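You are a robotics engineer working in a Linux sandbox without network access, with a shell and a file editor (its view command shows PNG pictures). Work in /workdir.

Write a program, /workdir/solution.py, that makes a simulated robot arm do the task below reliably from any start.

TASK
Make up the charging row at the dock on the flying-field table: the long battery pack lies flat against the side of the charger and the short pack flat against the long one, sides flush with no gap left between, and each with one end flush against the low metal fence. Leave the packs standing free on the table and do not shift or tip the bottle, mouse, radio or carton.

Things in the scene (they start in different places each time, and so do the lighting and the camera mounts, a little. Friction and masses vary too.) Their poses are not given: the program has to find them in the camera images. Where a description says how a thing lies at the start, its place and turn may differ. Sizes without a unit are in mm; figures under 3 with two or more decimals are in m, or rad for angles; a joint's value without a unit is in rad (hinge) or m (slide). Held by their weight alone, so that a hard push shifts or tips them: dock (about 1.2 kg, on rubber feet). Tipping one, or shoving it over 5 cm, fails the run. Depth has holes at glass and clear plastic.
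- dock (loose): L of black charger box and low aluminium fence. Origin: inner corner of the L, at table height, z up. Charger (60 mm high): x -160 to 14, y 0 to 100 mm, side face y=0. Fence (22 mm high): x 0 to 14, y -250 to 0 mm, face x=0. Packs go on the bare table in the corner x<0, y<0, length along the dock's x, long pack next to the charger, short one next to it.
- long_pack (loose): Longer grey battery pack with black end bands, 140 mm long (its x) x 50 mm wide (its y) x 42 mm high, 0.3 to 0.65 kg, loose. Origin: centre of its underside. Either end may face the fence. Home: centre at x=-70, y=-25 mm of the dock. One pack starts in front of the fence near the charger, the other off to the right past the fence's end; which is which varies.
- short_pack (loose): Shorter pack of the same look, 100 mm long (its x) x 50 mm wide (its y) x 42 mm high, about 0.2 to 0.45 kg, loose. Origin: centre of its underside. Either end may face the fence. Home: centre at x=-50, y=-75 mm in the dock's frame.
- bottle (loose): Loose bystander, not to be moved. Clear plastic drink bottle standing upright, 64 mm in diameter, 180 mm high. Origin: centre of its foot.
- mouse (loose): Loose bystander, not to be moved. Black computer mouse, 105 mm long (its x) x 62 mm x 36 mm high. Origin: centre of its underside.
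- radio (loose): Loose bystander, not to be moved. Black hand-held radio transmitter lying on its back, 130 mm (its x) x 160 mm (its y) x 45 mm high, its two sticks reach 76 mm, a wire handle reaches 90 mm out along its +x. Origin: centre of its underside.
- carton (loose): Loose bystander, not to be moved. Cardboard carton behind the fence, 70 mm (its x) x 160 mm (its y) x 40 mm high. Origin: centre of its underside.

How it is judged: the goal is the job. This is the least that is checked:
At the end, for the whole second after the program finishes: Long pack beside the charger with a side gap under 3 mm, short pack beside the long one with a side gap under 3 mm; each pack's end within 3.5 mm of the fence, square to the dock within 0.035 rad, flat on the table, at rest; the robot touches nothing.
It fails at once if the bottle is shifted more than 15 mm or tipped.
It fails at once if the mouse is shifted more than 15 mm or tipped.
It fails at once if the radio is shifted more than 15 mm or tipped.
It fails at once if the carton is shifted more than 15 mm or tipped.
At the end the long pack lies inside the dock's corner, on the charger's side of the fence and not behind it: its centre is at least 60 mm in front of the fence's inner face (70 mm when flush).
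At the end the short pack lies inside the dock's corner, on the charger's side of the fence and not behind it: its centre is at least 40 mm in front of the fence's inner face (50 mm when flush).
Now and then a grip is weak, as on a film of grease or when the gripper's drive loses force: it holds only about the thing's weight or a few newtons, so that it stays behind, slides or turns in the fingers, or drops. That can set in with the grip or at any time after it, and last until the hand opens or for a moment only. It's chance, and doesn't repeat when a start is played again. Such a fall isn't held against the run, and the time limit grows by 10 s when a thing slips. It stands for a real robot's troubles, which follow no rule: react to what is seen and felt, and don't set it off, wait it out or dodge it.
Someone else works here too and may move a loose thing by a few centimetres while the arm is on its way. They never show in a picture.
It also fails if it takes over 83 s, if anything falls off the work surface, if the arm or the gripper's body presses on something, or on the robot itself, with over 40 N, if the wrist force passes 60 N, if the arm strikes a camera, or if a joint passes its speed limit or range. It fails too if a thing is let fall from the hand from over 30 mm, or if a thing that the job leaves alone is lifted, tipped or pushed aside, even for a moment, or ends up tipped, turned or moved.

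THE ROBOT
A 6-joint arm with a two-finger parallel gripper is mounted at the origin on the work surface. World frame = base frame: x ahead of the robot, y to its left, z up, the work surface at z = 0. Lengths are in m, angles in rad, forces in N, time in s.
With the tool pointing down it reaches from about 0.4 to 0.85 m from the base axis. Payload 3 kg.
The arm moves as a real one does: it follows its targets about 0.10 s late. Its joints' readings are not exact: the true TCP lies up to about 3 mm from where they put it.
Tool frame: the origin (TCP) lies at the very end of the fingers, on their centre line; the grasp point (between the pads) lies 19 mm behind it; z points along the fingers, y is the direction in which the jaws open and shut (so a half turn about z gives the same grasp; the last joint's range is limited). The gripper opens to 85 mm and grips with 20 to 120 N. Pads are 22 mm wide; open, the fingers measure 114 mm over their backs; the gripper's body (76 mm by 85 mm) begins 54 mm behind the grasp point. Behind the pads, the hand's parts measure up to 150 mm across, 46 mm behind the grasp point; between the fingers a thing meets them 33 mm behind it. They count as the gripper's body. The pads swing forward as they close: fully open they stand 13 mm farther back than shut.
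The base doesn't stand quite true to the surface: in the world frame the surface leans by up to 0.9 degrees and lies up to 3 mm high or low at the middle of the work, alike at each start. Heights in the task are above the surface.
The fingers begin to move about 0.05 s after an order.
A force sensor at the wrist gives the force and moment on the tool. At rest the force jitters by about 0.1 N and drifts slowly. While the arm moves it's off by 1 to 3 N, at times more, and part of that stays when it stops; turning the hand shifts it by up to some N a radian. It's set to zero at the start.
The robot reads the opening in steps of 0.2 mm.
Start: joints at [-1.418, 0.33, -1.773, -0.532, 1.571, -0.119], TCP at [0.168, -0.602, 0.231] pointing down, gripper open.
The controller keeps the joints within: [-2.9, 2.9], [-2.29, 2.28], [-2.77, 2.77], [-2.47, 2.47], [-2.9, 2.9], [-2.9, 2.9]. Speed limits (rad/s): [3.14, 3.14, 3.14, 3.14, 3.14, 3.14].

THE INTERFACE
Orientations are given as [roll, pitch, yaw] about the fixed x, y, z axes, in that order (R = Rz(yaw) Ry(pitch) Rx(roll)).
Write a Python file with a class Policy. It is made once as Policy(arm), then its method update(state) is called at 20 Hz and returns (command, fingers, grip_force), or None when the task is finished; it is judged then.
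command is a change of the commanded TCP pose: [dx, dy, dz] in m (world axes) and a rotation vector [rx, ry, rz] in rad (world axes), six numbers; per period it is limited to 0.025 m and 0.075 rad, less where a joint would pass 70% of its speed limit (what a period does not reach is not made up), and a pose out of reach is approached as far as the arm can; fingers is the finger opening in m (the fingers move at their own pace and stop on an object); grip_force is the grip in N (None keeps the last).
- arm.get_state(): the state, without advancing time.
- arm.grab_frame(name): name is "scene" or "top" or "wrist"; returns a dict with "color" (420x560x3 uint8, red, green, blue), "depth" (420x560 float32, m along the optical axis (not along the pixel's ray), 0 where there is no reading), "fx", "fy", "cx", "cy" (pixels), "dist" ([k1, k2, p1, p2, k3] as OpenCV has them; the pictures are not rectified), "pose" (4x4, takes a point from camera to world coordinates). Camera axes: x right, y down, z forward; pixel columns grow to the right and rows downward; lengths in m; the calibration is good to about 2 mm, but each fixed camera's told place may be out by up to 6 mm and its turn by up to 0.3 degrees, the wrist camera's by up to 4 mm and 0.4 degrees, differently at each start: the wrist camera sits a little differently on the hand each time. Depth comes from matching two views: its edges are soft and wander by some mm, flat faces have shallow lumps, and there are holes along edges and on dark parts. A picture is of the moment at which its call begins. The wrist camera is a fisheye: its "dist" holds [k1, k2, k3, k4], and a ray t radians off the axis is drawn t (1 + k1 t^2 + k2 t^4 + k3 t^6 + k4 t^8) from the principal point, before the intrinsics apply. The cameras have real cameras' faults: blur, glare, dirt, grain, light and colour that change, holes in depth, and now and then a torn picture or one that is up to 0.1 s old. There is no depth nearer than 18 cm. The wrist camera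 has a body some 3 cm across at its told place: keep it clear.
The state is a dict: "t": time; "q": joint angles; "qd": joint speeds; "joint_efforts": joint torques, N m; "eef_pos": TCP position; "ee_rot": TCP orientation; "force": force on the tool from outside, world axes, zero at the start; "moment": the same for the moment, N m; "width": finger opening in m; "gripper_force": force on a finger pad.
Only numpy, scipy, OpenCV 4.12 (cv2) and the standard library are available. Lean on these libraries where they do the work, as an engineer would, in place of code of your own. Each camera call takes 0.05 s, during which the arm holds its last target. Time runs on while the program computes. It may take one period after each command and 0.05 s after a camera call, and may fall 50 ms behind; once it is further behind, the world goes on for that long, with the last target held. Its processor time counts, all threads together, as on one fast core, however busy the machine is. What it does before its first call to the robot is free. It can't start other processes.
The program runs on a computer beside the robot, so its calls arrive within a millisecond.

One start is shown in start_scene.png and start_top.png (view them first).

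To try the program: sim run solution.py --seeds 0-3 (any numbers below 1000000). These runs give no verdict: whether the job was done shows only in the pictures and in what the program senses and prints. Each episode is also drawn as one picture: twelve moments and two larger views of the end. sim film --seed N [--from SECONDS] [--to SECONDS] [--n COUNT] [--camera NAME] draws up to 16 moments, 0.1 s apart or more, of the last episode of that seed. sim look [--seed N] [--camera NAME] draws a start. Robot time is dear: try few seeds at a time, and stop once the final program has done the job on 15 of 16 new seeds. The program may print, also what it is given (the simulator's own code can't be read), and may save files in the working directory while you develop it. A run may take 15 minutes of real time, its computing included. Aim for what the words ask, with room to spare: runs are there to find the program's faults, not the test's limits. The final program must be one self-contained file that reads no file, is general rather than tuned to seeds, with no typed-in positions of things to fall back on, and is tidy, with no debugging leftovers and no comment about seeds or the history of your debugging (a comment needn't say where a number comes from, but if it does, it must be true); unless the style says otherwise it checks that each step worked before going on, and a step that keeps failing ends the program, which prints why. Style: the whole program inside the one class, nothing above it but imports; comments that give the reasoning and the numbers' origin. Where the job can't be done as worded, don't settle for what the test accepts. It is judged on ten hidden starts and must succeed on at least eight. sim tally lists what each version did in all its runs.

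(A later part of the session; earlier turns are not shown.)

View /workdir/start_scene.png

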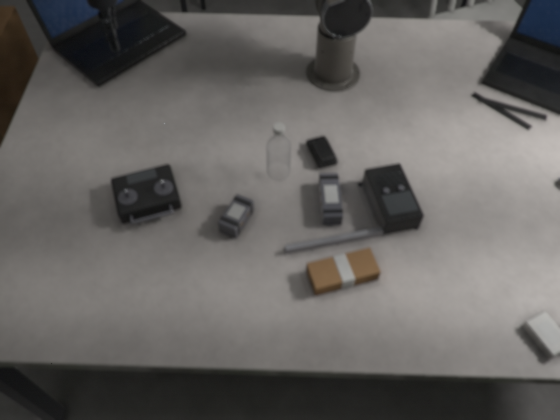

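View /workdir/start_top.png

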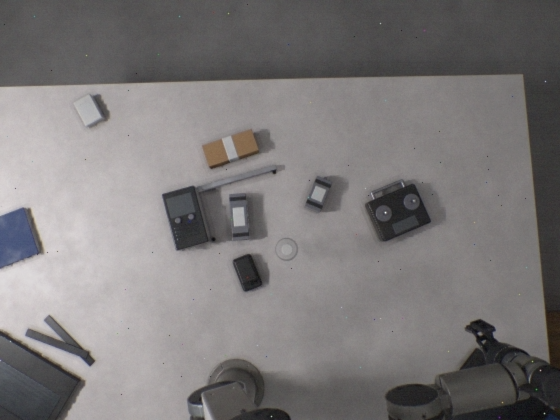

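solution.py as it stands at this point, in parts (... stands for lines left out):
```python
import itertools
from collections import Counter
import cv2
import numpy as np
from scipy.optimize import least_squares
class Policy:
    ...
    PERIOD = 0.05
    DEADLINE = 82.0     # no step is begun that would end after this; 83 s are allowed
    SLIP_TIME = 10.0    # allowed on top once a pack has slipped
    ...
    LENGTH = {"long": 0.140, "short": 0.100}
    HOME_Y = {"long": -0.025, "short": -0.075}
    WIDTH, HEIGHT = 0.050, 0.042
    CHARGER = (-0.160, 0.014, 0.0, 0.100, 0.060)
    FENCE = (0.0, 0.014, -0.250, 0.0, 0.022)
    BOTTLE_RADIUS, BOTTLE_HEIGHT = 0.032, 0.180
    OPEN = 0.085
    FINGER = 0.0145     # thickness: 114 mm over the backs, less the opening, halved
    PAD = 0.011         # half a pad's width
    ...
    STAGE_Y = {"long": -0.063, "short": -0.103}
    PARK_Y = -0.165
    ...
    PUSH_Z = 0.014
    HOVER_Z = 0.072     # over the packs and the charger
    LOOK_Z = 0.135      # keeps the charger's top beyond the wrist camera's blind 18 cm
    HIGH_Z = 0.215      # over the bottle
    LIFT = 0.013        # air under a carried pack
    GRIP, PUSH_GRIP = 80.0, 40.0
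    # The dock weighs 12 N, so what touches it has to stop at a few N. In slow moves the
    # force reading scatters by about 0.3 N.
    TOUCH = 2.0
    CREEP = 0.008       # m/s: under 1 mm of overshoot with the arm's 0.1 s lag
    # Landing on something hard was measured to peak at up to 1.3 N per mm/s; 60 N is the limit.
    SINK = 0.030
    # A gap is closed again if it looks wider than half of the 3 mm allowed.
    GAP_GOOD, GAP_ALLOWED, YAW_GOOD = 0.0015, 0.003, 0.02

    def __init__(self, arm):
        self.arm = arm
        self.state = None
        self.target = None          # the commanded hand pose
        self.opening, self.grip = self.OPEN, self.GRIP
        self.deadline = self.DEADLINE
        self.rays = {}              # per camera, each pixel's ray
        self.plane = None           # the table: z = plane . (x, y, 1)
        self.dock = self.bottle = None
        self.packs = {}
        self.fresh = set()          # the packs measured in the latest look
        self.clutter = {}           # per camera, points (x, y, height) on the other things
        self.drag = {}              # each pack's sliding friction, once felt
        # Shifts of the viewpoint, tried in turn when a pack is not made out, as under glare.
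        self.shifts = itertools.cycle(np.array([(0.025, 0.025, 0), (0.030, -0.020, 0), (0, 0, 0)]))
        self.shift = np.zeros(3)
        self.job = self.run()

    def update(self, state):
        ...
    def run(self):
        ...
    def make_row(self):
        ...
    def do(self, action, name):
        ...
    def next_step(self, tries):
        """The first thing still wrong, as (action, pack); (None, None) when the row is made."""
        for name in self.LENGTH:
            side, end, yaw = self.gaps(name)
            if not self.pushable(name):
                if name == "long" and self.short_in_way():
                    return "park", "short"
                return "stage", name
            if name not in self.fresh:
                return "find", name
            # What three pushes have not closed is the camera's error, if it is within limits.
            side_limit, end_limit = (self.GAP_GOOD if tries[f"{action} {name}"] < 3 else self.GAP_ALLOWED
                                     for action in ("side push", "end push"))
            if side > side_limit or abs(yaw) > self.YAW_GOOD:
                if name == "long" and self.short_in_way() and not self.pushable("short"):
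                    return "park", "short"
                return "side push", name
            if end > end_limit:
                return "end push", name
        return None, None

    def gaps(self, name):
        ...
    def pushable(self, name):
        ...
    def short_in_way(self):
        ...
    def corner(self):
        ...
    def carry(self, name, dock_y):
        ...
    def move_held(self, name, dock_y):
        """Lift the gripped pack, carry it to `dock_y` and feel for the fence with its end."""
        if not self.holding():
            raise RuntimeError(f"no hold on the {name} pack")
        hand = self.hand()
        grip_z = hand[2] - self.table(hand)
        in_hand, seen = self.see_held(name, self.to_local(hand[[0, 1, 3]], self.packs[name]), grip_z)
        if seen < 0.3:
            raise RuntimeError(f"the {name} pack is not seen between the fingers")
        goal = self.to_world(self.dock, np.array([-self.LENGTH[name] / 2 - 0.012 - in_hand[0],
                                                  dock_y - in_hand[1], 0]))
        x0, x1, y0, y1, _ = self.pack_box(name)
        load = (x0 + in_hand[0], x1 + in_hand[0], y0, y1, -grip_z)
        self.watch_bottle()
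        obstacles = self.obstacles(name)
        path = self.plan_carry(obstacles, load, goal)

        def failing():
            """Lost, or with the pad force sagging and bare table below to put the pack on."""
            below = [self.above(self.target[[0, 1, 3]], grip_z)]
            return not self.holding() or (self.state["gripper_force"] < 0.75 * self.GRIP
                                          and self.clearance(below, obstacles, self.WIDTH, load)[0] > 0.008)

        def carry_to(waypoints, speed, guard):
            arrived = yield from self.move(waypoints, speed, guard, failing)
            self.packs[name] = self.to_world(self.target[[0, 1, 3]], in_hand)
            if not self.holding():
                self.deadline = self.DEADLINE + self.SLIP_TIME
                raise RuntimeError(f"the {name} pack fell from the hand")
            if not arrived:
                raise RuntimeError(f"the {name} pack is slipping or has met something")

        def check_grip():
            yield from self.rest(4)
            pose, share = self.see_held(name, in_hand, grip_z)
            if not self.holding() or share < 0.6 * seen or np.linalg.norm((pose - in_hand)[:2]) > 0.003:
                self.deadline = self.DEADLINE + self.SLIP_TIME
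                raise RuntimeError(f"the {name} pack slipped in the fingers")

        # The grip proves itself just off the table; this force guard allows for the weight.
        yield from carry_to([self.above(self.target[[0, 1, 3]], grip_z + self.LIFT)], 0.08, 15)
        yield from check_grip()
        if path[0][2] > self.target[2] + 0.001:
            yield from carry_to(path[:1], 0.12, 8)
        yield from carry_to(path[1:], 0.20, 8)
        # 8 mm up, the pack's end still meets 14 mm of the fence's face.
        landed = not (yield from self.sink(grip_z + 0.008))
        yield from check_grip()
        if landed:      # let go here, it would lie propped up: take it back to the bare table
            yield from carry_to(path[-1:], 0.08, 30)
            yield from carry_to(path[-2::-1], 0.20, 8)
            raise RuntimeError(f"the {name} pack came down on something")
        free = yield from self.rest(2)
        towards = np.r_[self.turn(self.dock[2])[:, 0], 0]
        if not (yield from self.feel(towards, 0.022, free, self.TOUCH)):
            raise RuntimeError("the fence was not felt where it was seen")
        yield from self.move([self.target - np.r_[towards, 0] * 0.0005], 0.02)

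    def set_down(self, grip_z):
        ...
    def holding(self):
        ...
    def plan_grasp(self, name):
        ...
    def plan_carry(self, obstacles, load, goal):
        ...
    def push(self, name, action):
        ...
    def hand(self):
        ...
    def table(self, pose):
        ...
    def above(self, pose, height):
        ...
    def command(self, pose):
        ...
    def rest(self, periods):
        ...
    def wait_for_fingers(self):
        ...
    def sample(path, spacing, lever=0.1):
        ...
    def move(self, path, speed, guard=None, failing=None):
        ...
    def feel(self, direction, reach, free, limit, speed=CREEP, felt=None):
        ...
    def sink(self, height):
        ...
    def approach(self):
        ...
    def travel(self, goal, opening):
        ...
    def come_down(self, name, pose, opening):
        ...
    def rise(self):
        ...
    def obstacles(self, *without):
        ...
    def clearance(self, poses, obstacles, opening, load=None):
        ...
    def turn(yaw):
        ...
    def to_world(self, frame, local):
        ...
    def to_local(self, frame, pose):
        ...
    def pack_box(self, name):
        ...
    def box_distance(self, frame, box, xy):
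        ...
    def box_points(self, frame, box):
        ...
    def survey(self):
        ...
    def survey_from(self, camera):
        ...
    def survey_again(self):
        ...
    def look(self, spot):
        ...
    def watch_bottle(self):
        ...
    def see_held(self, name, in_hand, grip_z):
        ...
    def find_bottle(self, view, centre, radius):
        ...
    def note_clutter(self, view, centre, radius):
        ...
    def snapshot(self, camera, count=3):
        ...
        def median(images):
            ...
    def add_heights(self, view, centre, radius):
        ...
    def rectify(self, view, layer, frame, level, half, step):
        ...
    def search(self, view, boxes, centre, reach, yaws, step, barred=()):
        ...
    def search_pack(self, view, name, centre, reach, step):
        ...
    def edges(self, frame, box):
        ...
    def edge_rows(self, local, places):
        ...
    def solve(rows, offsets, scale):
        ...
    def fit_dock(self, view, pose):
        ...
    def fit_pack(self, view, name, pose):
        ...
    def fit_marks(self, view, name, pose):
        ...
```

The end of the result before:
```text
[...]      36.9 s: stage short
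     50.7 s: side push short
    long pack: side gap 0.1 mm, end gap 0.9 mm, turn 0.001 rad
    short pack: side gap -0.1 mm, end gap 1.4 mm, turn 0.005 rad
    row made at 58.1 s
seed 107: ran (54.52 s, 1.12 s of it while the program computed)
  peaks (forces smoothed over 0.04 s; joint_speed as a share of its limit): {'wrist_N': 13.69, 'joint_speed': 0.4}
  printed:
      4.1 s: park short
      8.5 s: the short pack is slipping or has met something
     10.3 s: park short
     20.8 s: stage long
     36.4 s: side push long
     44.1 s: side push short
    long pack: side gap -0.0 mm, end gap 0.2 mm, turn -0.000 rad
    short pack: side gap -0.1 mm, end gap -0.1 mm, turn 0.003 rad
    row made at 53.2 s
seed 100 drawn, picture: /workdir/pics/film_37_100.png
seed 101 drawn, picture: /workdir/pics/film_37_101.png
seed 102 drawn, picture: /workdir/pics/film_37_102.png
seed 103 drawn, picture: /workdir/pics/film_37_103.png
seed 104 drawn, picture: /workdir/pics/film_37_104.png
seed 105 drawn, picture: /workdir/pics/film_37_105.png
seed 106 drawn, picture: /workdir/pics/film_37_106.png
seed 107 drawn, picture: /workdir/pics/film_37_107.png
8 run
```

```bash
cd /workdir; sim film --seed 106 --from 7.0 --to 8.6 --n 12 --camera wrist; cp pics/film_37_102.png pics/keep102.png; python3 mkdev.py; sim run dev.py --seeds 102 | cut -c1-150;  sim run dev.py --seeds 106 | grep -vE "^ +(fit|feel)"| cut -c1-150; ls -t pics | head -4
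```

View /workdir/pics/keep102.png

```text
picture: /workdir/pics/part_1_106.png
seed 102: ran (66.69 s, 1.44 s of it while the program computed)
  peaks (forces smoothed over 0.04 s; joint_speed as a share of its limit): {'wrist_N': 11.75, 'joint_speed': 0.3}
  printed:
       look 4.0 dock 566.5 230.7 19.5 | long? -89.7 -355.4 15.4 | short* -106.3 -97.1 -247.2 | bottle 338.2 43.6
      4.0 s: park short
          fit short 1.0 [-0.2 -0.5 -5.1]
          fit short 0.64 [-0.1 -0.8 -1.7]
          carry lift 14 vias 0 load -1 room 12
          fit short 0.64 [-0.6 -0.2 -0.4]
          fit short 0.62 [ 0.4  0.  -1.5]
          feel [1. 0. 0.] True 10.2 of 22.0 lim 2.0 -0.0 0.1 0.2 0.1 -0.1 -0.1 -0.1 -0.1 -0.1 0.0 -0.1 2.3
          feel [ 0.  0. -1.] True 8.1 of 16.0 lim 2.0 -1.8 -1.2 -0.9 -0.9 -0.8 -1.0 -1.1 -1.0 -1.3 -1.1 -1.0 3.1
       look 14.2 dock 566.6 230.7 20.5 | long? -90.2 -355.3 14.4 | short* -50.9 -164.5 -0.7 | bottle 339.1 44.1
     14.2 s: stage long
       look 16.1 dock 566.6 230.7 20.5 | long* -95.2 -358.1 54.0 | short? -50.9 -164.5 -0.7 | bottle 338.2 44.9
          fit long 1.0 [-0.8  0.1  0.2]
          fit long 0.65 [-0.3 -1.   2.2]
          carry lift 56 vias 0 load -1 room 28
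          fit long 0.67 [-0.8  0.4  3.8]
          fit long 0.65 [ 0.  -0.   3.6]
          feel [1. 0. 0.] True 11.6 of 22.0 lim 2.0 0.2 0.1 0.4 0.5 0.4 0.3 0.6 0.5 0.3 -0.1 -0.0 2.5
          feel [ 0.  0. -1.] True 9.7 of 16.0 lim 2.0 -0.9 -0.8 -0.6 -0.8 -0.8 -0.5 -0.6 -0.8 -0.8 -0.7 -0.8 6.0
       look 29.6 dock 566.7 230.6 20.0 | long* -71.3 -61.8 4.3 | short* -51.0 -164.5 0.8 | bottle 338.5 43.3
     29.6 s: side push long
          fit long 0.8 [-0.  -0.3  3.2]
          feel [0. 1. 0.] False 33.6 of 36.9 lim 9.0 3.1 1.6 2.1 2.2 1.9 2.0 1.8 1.6 2.4 2.4 2.6 2.9
          feel [0. 1. 0.] True 12.2 of 23.0 lim 4.9 2.2 2.2 2.3 2.0 2.2 2.1 2.1 2.1 2.5 3.0 3.1 8.1
       look 36.9 dock 567.0 231.8 19.3 | long* -72.0 -26.6 1.5 | short* -51.1 -165.8 -0.0 | bottle 337.9 44.3
     36.9 s: side push long
          fit long 0.7 [ 0.4 -0.8 -1.3]
          feel [-0.  1.  0.] True 9.2 of 24.6 lim 4.9 -0.3 -0.3 -0.3 -0.2 -0.3 -0.4 -0.4 -0.1 -0.2 -0.2 -0.0 5.3
       look 43.4 dock 567.0 231.9 19.8 | long* -72.0 -26.5 -1.9 | short* -51.1 -165.9 1.1 | bottle 338.3 42.9
     43.4 s: side push long
          fit long 0.67 [ 0.3 -0.7  4. ]
          feel [-0.  1.  0.] True 9.2 of 24.5 lim 4.9 -0.0 0.0 -0.2 0.1 0.3 -0.0 0.2 0.1 0.0 0.1 0.3 5.9
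       look 49.8 dock 567.1 231.8 19.1 | long* -72.0 -26.4 -1.1 | short* -51.1 -165.8 -0.6 | bottle 338.5 44.7
     49.8 s: end push long
          fit long 0.85 [ 0.9  0.8 -0.3]
          feel [1. 0. 0.] True 12.0 of 25.0 lim 4.9 0.0 0.1 -0.2 -0.0 -0.0 0.1 0.3 2.1 1.8 1.7 1.4 8.4
       look 56.5 dock 567.9 232.0 19.4 | long* -70.6 -26.5 4.5 | short* -51.4 -166.0 2.9 | bottle 337.9 42.8
     56.5 s: side push short
          fit short 0.92 [-3.1 -0.1 -2.7]
          feel [0. 1. 0.] False 87.6 of 91.0 lim 9.0 1.2 1.1 1.3 1.5 1.1 0.9 1.4 1.1 0.9 1.1 0.8 0.8
          feel [0. 1. 0.] True 10.7 of 23.0 lim 3.4 1.3 1.3 1.1 1.2 1.5 1.2 1.3 1.1 1.2 1.2 1.1 4.4
       look 65.3 dock 567.2 232.5 19.7 | long* -70.5 -26.5 -0.7 | short* -50.2 -76.7 4.3 | bottle 338.5 43.0
    long pack: side gap 1.5 mm, end gap 0.6 mm, turn -0.001 rad
    short pack: side gap 0.5 mm, end gap 0.3 mm, turn 0.004 rad
    row made at 65.3 s
    log 937389
seed 102 drawn, picture: /workdir/pics/film_38_102.png
1 run
seed 106: ran (44.24 s, 0.99 s of it while the program computed)
  peaks (forces smoothed over 0.04 s; joint_speed as a share of its limit): {'wrist_N': 16.15, 'joint_speed': 0.37}
  printed:
       look 3.6 dock 585.2 45.4 78.9 | long* -100.1 -105.5 -275.7 | short? -138.9 -372.1 -672.3 | bottle 355.4 -180.1
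      3.6 s: stage long
          carry lift 14 vias 0 load -1 room 12
       look 13.9 dock 585.8 45.1 79.2 | long* -69.9 -61.2 -1.4 | short? -139.6 -371.7 -672.6 | bottle 355.3 -180.2
     13.9 s: side push long
       look 21.6 dock 585.6 45.9 79.7 | long* -70.8 -25.1 5.3 | short? -139.7 -372.4 -673.1 | bottle 355.3 -180.2
     21.6 s: stage short
       look 23.5 dock 585.6 45.9 79.7 | long? -70.8 -25.1 5.3 | short* -136.5 -367.5 -687.5 | bottle 355.3 -180.1
          carry lift 13 vias 0 load -1 room 12
       look 35.5 dock 585.7 46.4 82.0 | long* -70.9 -25.2 5.9 | short* -49.8 -100.9 -0.9 | bottle 355.3 -180.2
     35.5 s: side push short
       look 42.9 dock 585.7 46.4 81.5 | long* -71.1 -25.0 2.1 | short* -50.9 -74.9 0.1 | bottle 355.3 -179.8
    long pack: side gap 0.1 mm, end gap 1.1 mm, turn 0.002 rad
    short pack: side gap 0.0 mm, end gap 0.9 mm, turn 0.000 rad
    row made at 42.9 s
    log 637985
seed 106 drawn, picture: /workdir/pics/film_39_106.png
1 run
film_39_106.png
film_38_102.png
keep102.png
part_1_106.png
```

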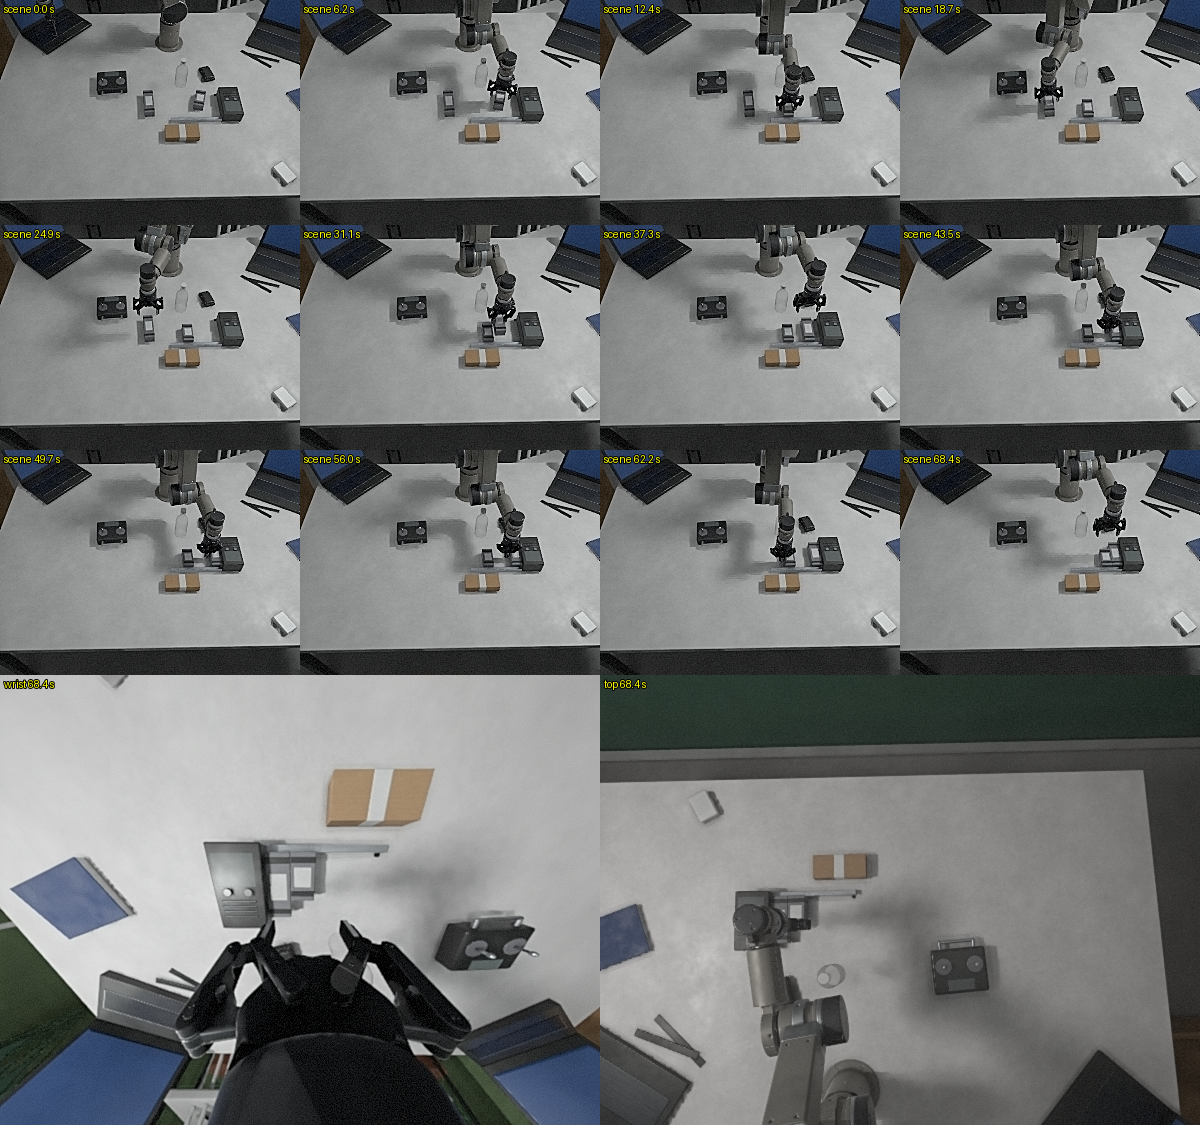

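```bash
cd /workdir; cat > e1.py <<'E'
exec(open('ed.py').read())
between("    # A gap is closed again","\n    def __init__",'''    # A gap is closed again if it looks wider than half of the 3 mm allowed. The camera was
    # seen to put a pack that touches the charger between 0.5 mm inside it and 1.8 mm off it,
    # so after two pushes, or when time is getting short, 2.5 mm will do.
    GAP_GOOD, GAP_FAIR, YAW_GOOD = 0.0015, 0.0025, 0.02
    LATE = 60.0
''')
between("            # What three pushes","            if side > side_limit",'''            side_limit, end_limit = (
                self.GAP_GOOD if tries[f"{action} {name}"] < 2 and self.state["t"] < self.LATE else self.GAP_FAIR
                for action in ("side push", "end push"))
''')
between('''        def failing():''','''        # The grip proves''','''        def weak():
            return self.state["gripper_force"] < 0.75 * self.GRIP

        def failing():
            """Lost, or with the pad force sagging and bare table below to put the pack on."""
            below = [self.above(self.target[[0, 1, 3]], grip_z)]
            return not self.holding() or (weak() and self.clearance(below, obstacles, self.WIDTH, load)[0] > 0.008)

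        def slip(how):
            self.deadline = self.DEADLINE + self.SLIP_TIME
            return RuntimeError(f"the {name} pack {how}")

        def carry_to(waypoints, speed, guard):
            arrived = yield from self.move(waypoints, speed, guard, failing)
            self.packs[name] = self.to_world(self.target[[0, 1, 3]], in_hand)
            if not self.holding():
                raise slip("fell from the hand")
            if not arrived:
                raise slip("is slipping") if weak() else RuntimeError(f"the {name} pack met something")

        def check_grip():
            yield from self.rest(4)
            pose, share = self.see_held(name, in_hand, grip_z)
            if not self.holding() or share < 0.6 * seen or np.linalg.norm((pose - in_hand)[:2]) > 0.003:
                raise slip("has shifted in the fingers")

''')
open('solution.py','w').write(s)
E
python3 e1.py; sim run solution.py --seeds 200-207 | tee r3.txt | grep -v printed
```

```text
seed 200: ran (43.32 s, 1.02 s of it while the program computed)
  peaks (forces smoothed over 0.04 s; joint_speed as a share of its limit): {'wrist_N': 13.06, 'joint_speed': 0.34}
      3.9 s: stage long
     14.3 s: side push long
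     21.5 s: stage short
     34.9 s: side push short
    long pack: side gap 1.4 mm, end gap 0.9 mm, turn -0.006 rad
    short pack: side gap 0.4 mm, end gap 0.8 mm, turn 0.003 rad
    row made at 42.0 s
seed 201: ran (43.7 s, 1.05 s of it while the program computed)
  peaks (forces smoothed over 0.04 s; joint_speed as a share of its limit): {'wrist_N': 12.54, 'joint_speed': 0.29}
      3.8 s: stage long
     14.1 s: side push long
     21.8 s: stage short
     34.8 s: side push short
    long pack: side gap -0.3 mm, end gap 0.1 mm, turn -0.003 rad
    short pack: side gap 0.2 mm, end gap 0.5 mm, turn 0.007 rad
    row made at 42.4 s
seed 202: ran (53.54 s, 1.29 s of it while the program computed)
  peaks (forces smoothed over 0.04 s; joint_speed as a share of its limit): {'wrist_N': 14.55, 'joint_speed': 0.39}
      3.9 s: park short
     14.4 s: stage long
     29.8 s: side push long
     37.1 s: side push long
     43.5 s: side push short
    long pack: side gap 1.6 mm, end gap 0.4 mm, turn 0.003 rad
    short pack: side gap 0.8 mm, end gap 0.7 mm, turn -0.001 rad
    row made at 52.2 s
seed 203: ran (49.1 s, 1.05 s of it while the program computed)
  peaks (forces smoothed over 0.04 s; joint_speed as a share of its limit): {'wrist_N': 10.59, 'joint_speed': 0.35}
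      3.9 s: stage long
      8.2 s: the long pack is slipping
      9.9 s: stage long
     19.9 s: side push long
     27.4 s: stage short
     40.4 s: side push long
    long pack: side gap 1.5 mm, end gap 0.8 mm, turn -0.005 rad
    short pack: side gap 0.2 mm, end gap 0.7 mm, turn -0.002 rad
    row made at 47.8 s
seed 204: ran (43.53 s, 0.98 s of it while the program computed)
  peaks (forces smoothed over 0.04 s; joint_speed as a share of its limit): {'wrist_N': 16.21, 'joint_speed': 0.38}
      3.9 s: stage long
     14.4 s: side push long
     21.7 s: stage short
     35.1 s: side push short
    long pack: side gap 0.6 mm, end gap 0.5 mm, turn -0.000 rad
    short pack: side gap 0.2 mm, end gap 0.7 mm, turn 0.003 rad
    row made at 42.2 s
seed 205: ran (42.03 s, 0.93 s of it while the program computed)
  peaks (forces smoothed over 0.04 s; joint_speed as a share of its limit): {'wrist_N': 8.54, 'joint_speed': 0.26}
      3.8 s: stage long
     14.1 s: side push long
     21.4 s: stage short
     33.6 s: side push short
    long pack: side gap 1.3 mm, end gap 1.4 mm, turn 0.002 rad
    short pack: side gap 0.5 mm, end gap 0.6 mm, turn 0.001 rad
    row made at 40.7 s
seed 206: ran (61.98 s, 1.27 s of it while the program computed)
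  peaks (forces smoothed over 0.04 s; joint_speed as a share of its limit): {'wrist_N': 13.61, 'joint_speed': 0.39}
      3.5 s: park short
      8.9 s: the short pack is slipping
     11.0 s: park short
     15.7 s: the short pack is slipping
     17.7 s: park short
     28.7 s: stage long
     43.9 s: side push long
     51.6 s: side push short
    long pack: side gap 0.2 mm, end gap 1.2 mm, turn 0.004 rad
    short pack: side gap -0.2 mm, end gap -0.0 mm, turn 0.004 rad
    row made at 60.7 s
seed 207: ran (52.83 s, 1.18 s of it while the program computed)
  peaks (forces smoothed over 0.04 s; joint_speed as a share of its limit): {'wrist_N': 12.6, 'joint_speed': 0.28}
      3.9 s: park short
      8.2 s: the short pack is slipping
      9.8 s: park short
     20.2 s: stage long
     35.3 s: side push long
     42.7 s: side push short
    long pack: side gap 1.2 mm, end gap 0.5 mm, turn 0.008 rad
    short pack: side gap 0.5 mm, end gap -0.1 mm, turn 0.001 rad
    row made at 51.5 s
seed 200 drawn, picture: /workdir/pics/film_47_200.png
seed 201 drawn, picture: /workdir/pics/film_47_201.png
seed 202 drawn, picture: /workdir/pics/film_47_202.png
seed 203 drawn, picture: /workdir/pics/film_47_203.png
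seed 204 drawn, picture: /workdir/pics/film_47_204.png
seed 205 drawn, picture: /workdir/pics/film_47_205.png
seed 206 drawn, picture: /workdir/pics/film_47_206.png
seed 207 drawn, picture: /workdir/pics/film_47_207.png
8 run
```

```bash
cd /workdir; sim run solution.py --seeds 208-215 | tee r4.txt | grep -v printed; sim tally; cat > m.py <<'E'
import cv2,glob,numpy as np
a=[];b=[]
for s in range(200,216):
    im=cv2.imread(sorted(glob.glob('pics/film_*_%d.png'%s))[-1])
    w=cv2.resize(im[800:960,180:420],None,fx=1.8,fy=1.8,interpolation=cv2.INTER_CUBIC);w=(w.astype(float)/np.percentile(w,95)*235).clip(0,255).astype(np.uint8);cv2.putText(w,str(s),(5,20),0,.7,(0,0,255),2);a.append(w)
    f,l=[cv2.cvtColor(x,cv2.COLOR_BGR2GRAY)[35:180,40:280].astype(float) for x in(im[:225,:300],im[450:675,900:1200])]
    f,l=[(x/np.median(x)*170).clip(0,255).astype(np.uint8) for x in(f,l)]
    b.append(cv2.resize(np.dstack([l,l,f]),None,fx=1.8,fy=1.8,interpolation=cv2.INTER_CUBIC))
for n,x in(('a',a),('b',b)):cv2.imwrite('pics/%s.png'%n,np.vstack([np.hstack(x[i:i+4]) for i in range(0,16,4)]))
E
python3 m.py
```

View /workdir/pics/a.png

View /workdir/pics/b.png

```text
seed 208: ran (57.33 s, 1.38 s of it while the program computed)
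  peaks (forces smoothed over 0.04 s; joint_speed as a share of its limit): {'wrist_N': 14.05, 'joint_speed': 0.36}
      3.7 s: park short
     14.5 s: stage long
     20.9 s: the long pack is slipping
     23.3 s: stage long
     38.9 s: side push long
     46.7 s: side push short
    long pack: side gap 1.3 mm, end gap 0.8 mm, turn 0.005 rad
    short pack: side gap 0.7 mm, end gap -0.1 mm, turn 0.000 rad
    row made at 56.0 s
seed 209: ran (75.78 s, 2.02 s of it while the program computed)
  peaks (forces smoothed over 0.04 s; joint_speed as a share of its limit): {'wrist_N': 13.4, 'joint_speed': 0.38}
      3.9 s: park short
      8.8 s: the short pack is slipping
     10.8 s: park short
     21.5 s: stage long
     27.6 s: the long pack is slipping
     30.0 s: stage long
     45.2 s: side push long
     52.6 s: side push long
     58.9 s: end push long
     65.7 s: side push short
    long pack: side gap 2.0 mm, end gap 0.6 mm, turn -0.002 rad
    short pack: side gap 0.5 mm, end gap 0.6 mm, turn -0.006 rad
    row made at 74.5 s
seed 210: ran (54.98 s, 1.23 s of it while the program computed)
  peaks (forces smoothed over 0.04 s; joint_speed as a share of its limit): {'wrist_N': 15.45, 'joint_speed': 0.39}
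      3.7 s: park short
      8.4 s: the short pack is slipping
     10.4 s: park short
     21.2 s: stage long
     36.5 s: side push long
     44.3 s: side push short
    long pack: side gap 0.1 mm, end gap 1.0 mm, turn 0.003 rad
    short pack: side gap -0.1 mm, end gap -0.1 mm, turn 0.003 rad
    row made at 53.7 s
seed 211: ran (52.91 s, 1.21 s of it while the program computed)
  peaks (forces smoothed over 0.04 s; joint_speed as a share of its limit): {'wrist_N': 13.41, 'joint_speed': 0.35}
      3.7 s: stage long
     13.7 s: side push long
     21.2 s: stage short
     29.5 s: the short pack is slipping
     31.6 s: stage short
     44.2 s: side push short
    long pack: side gap 0.3 mm, end gap 1.1 mm, turn -0.001 rad
    short pack: side gap 0.1 mm, end gap -0.2 mm, turn 0.003 rad
    row made at 51.6 s
seed 212: ran (47.95 s, 1.0 s of it while the program computed)
  peaks (forces smoothed over 0.04 s; joint_speed as a share of its limit): {'wrist_N': 12.75, 'joint_speed': 0.39}
      3.8 s: park short
     14.8 s: stage long
     30.2 s: side push long
     37.7 s: side push short
    long pack: side gap -0.0 mm, end gap 0.6 mm, turn 0.007 rad
    short pack: side gap 0.0 mm, end gap -0.4 mm, turn 0.004 rad
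    row made at 46.6 s
seed 213: ran (43.97 s, 0.82 s of it while the program computed)
  peaks (forces smoothed over 0.04 s; joint_speed as a share of its limit): {'wrist_N': 14.57, 'joint_speed': 0.34}
      3.9 s: stage long
     14.1 s: side push long
     21.7 s: stage short
     35.2 s: side push short
    long pack: side gap 0.7 mm, end gap 0.3 mm, turn 0.003 rad
    short pack: side gap 0.2 mm, end gap 0.6 mm, turn -0.001 rad
    row made at 42.7 s
seed 214: ran (47.85 s, 1.15 s of it while the program computed)
  peaks (forces smoothed over 0.04 s; joint_speed as a share of its limit): {'wrist_N': 14.73, 'joint_speed': 0.33}
      3.7 s: park short
     14.3 s: stage long
     29.6 s: side push long
     37.3 s: side push short
    long pack: side gap 1.1 mm, end gap 0.5 mm, turn 0.002 rad
    short pack: side gap 0.5 mm, end gap 0.1 mm, turn 0.000 rad
    row made at 46.5 s
seed 215: ran (44.43 s, 1.02 s of it while the program computed)
  peaks (forces smoothed over 0.04 s; joint_speed as a share of its limit): {'wrist_N': 15.92, 'joint_speed': 0.33}
      3.8 s: stage long
     14.3 s: side push long
     22.0 s: stage short
     35.6 s: side push short
    long pack: side gap -0.1 mm, end gap 0.7 mm, turn 0.006 rad
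    short pack: side gap 0.0 mm, end gap 0.2 mm, turn -0.001 rad
    row made at 43.1 s
seed 208 drawn, picture: /workdir/pics/film_55_208.png
seed 209 drawn, picture: /workdir/pics/film_55_209.png
seed 210 drawn, picture: /workdir/pics/film_55_210.png
seed 211 drawn, picture: /workdir/pics/film_55_211.png
seed 212 drawn, picture: /workdir/pics/film_55_212.png
seed 213 drawn, picture: /workdir/pics/film_55_213.png
seed 214 drawn, picture: /workdir/pics/film_55_214.png
seed 215 drawn, picture: /workdir/pics/film_55_215.png
8 run
version 1, probe.py: 8 runs, on seeds 0-7; peak wrist force 0 N, highest fall 0 mm, largest shift of a thing to be left alone 0 mm
version 2, probe2.py: 2 runs, on seeds 0,5; peak wrist force 1 N, highest fall 0 mm, largest shift of a thing to be left alone 0 mm
version 3, dev.py: 2 runs, on seeds 0,5; peak wrist force 16 N, highest fall 0 mm, largest shift of a thing to be left alone 0 mm
version 4, dev.py: 5 runs, on seeds 1-5; peak wrist force 14 N, highest fall 0 mm, largest shift of a thing to be left alone 0 mm
version 5, dev.py: 8 runs, on seeds 6-13; peak wrist force 17 N, highest fall 0 mm, largest shift of a thing to be left alone 0 mm
version 6, inj2.py: 1 runs, on seeds 9; peak wrist force 21 N, highest fall 2 mm, largest shift of a thing to be left alone 0 mm
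version 7, inj3.py: 1 runs, on seeds 12; peak wrist force 14 N, highest fall 43 mm, largest shift of a thing to be left alone 0 mm
version 8, inj2.py: 2 runs, on seeds 9-10; peak wrist force 16 N, highest fall 0 mm, largest shift of a thing to be left alone 0 mm
version 9, solution.py: 8 runs, on seeds 100-107; peak wrist force 17 N, highest fall 0 mm, largest shift of a thing to be left alone 0 mm
version 10, dev.py: 2 runs, on seeds 102,106; peak wrist force 16 N, highest fall 0 mm, largest shift of a thing to be left alone 0 mm
version 11, solution.py as it stands: 16 runs, on seeds 200-215; peak wrist force 16 N, highest fall 0 mm, largest shift of a thing to be left alone 0 mm
```

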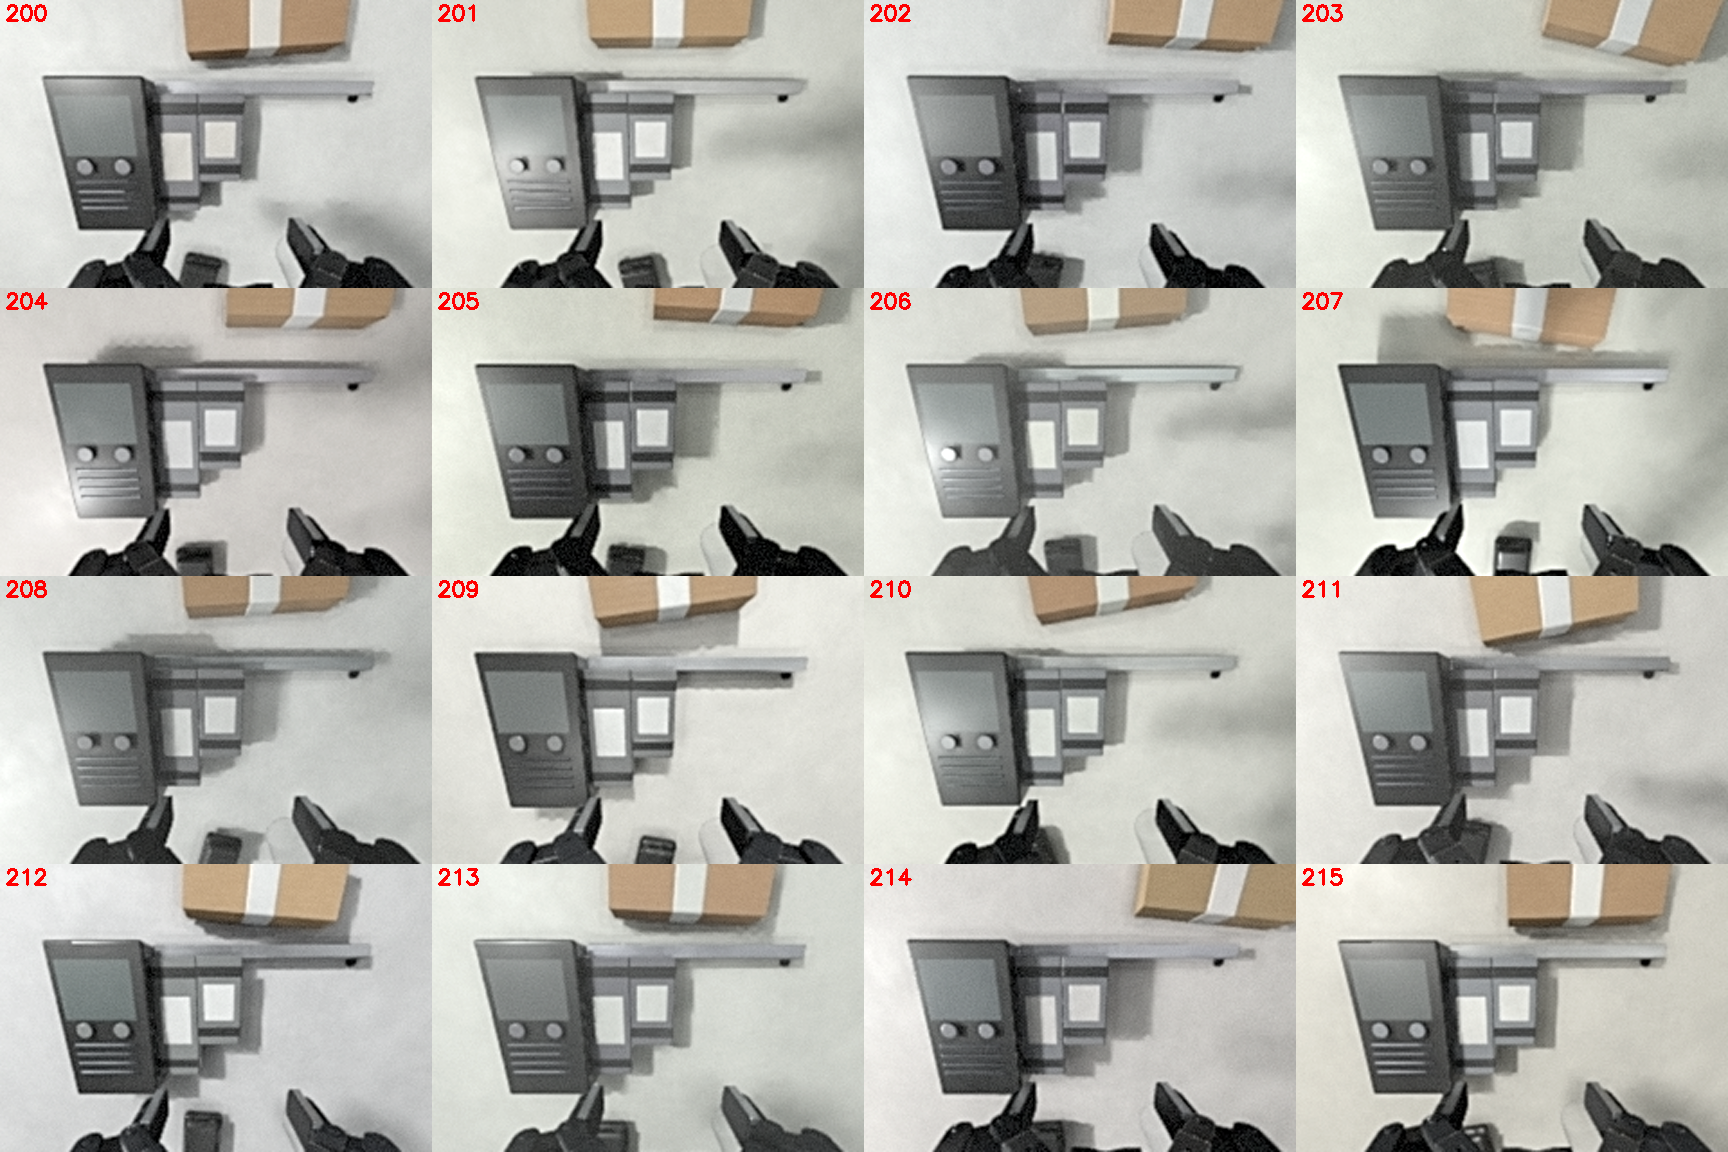

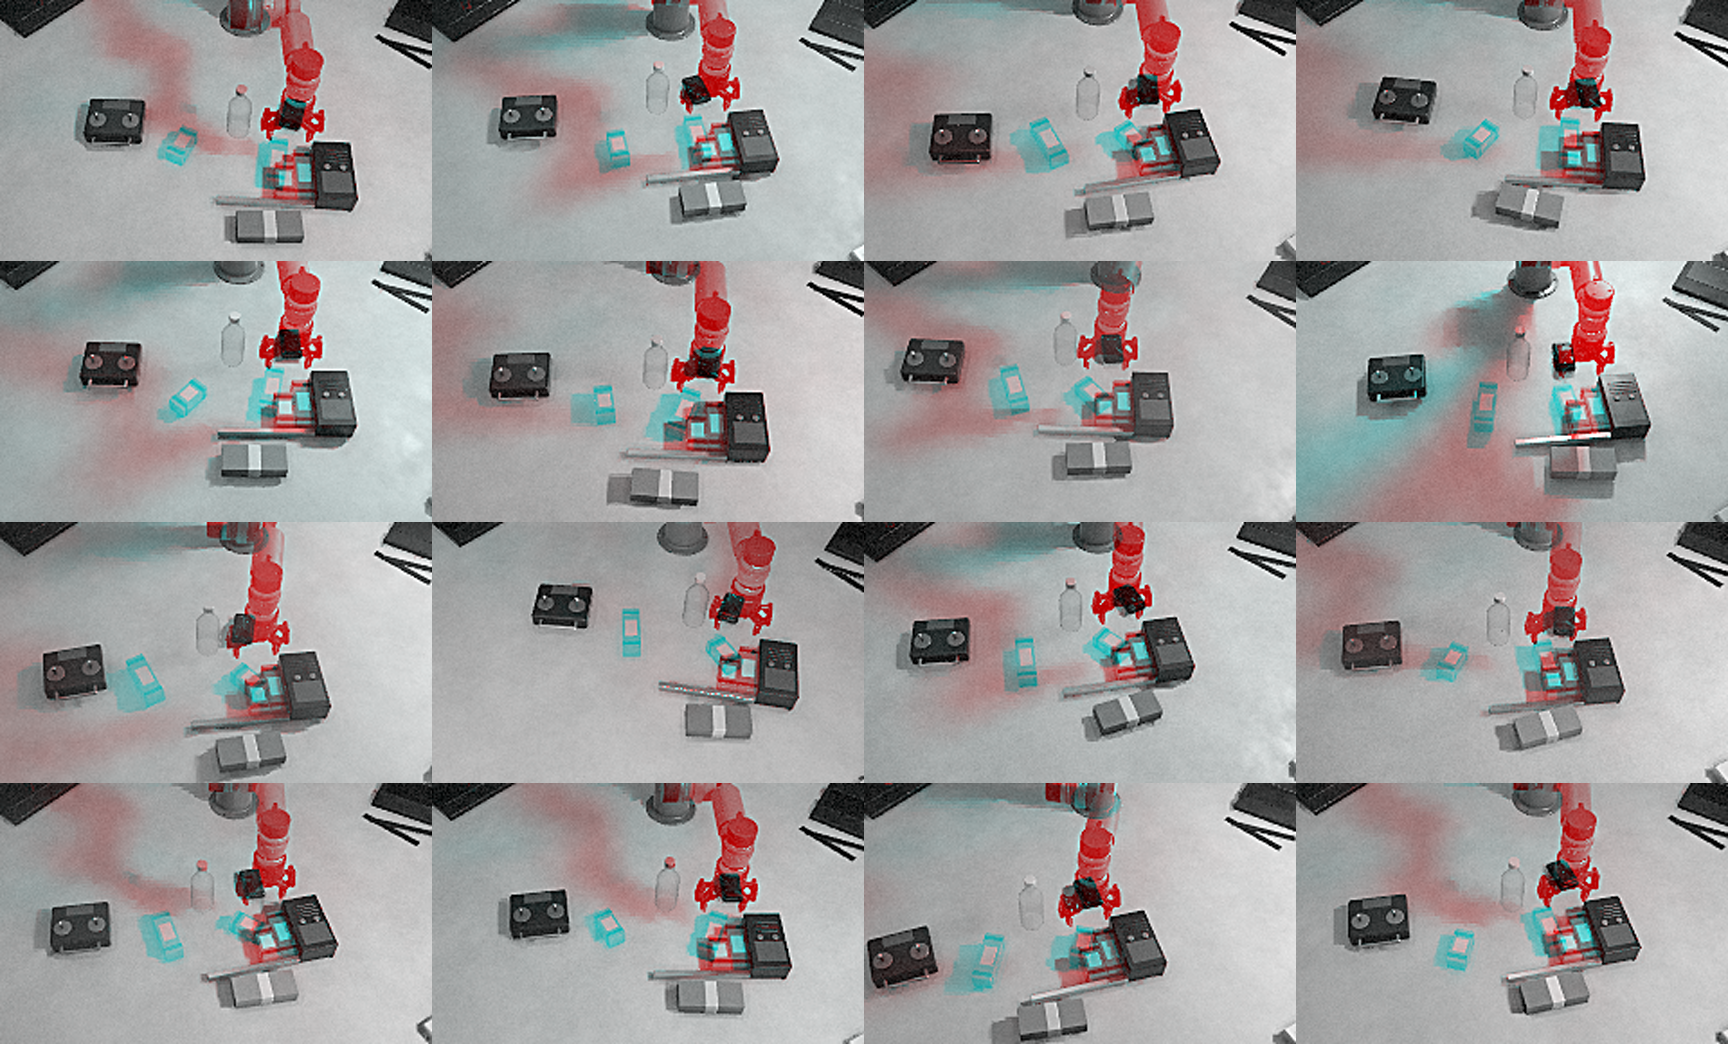

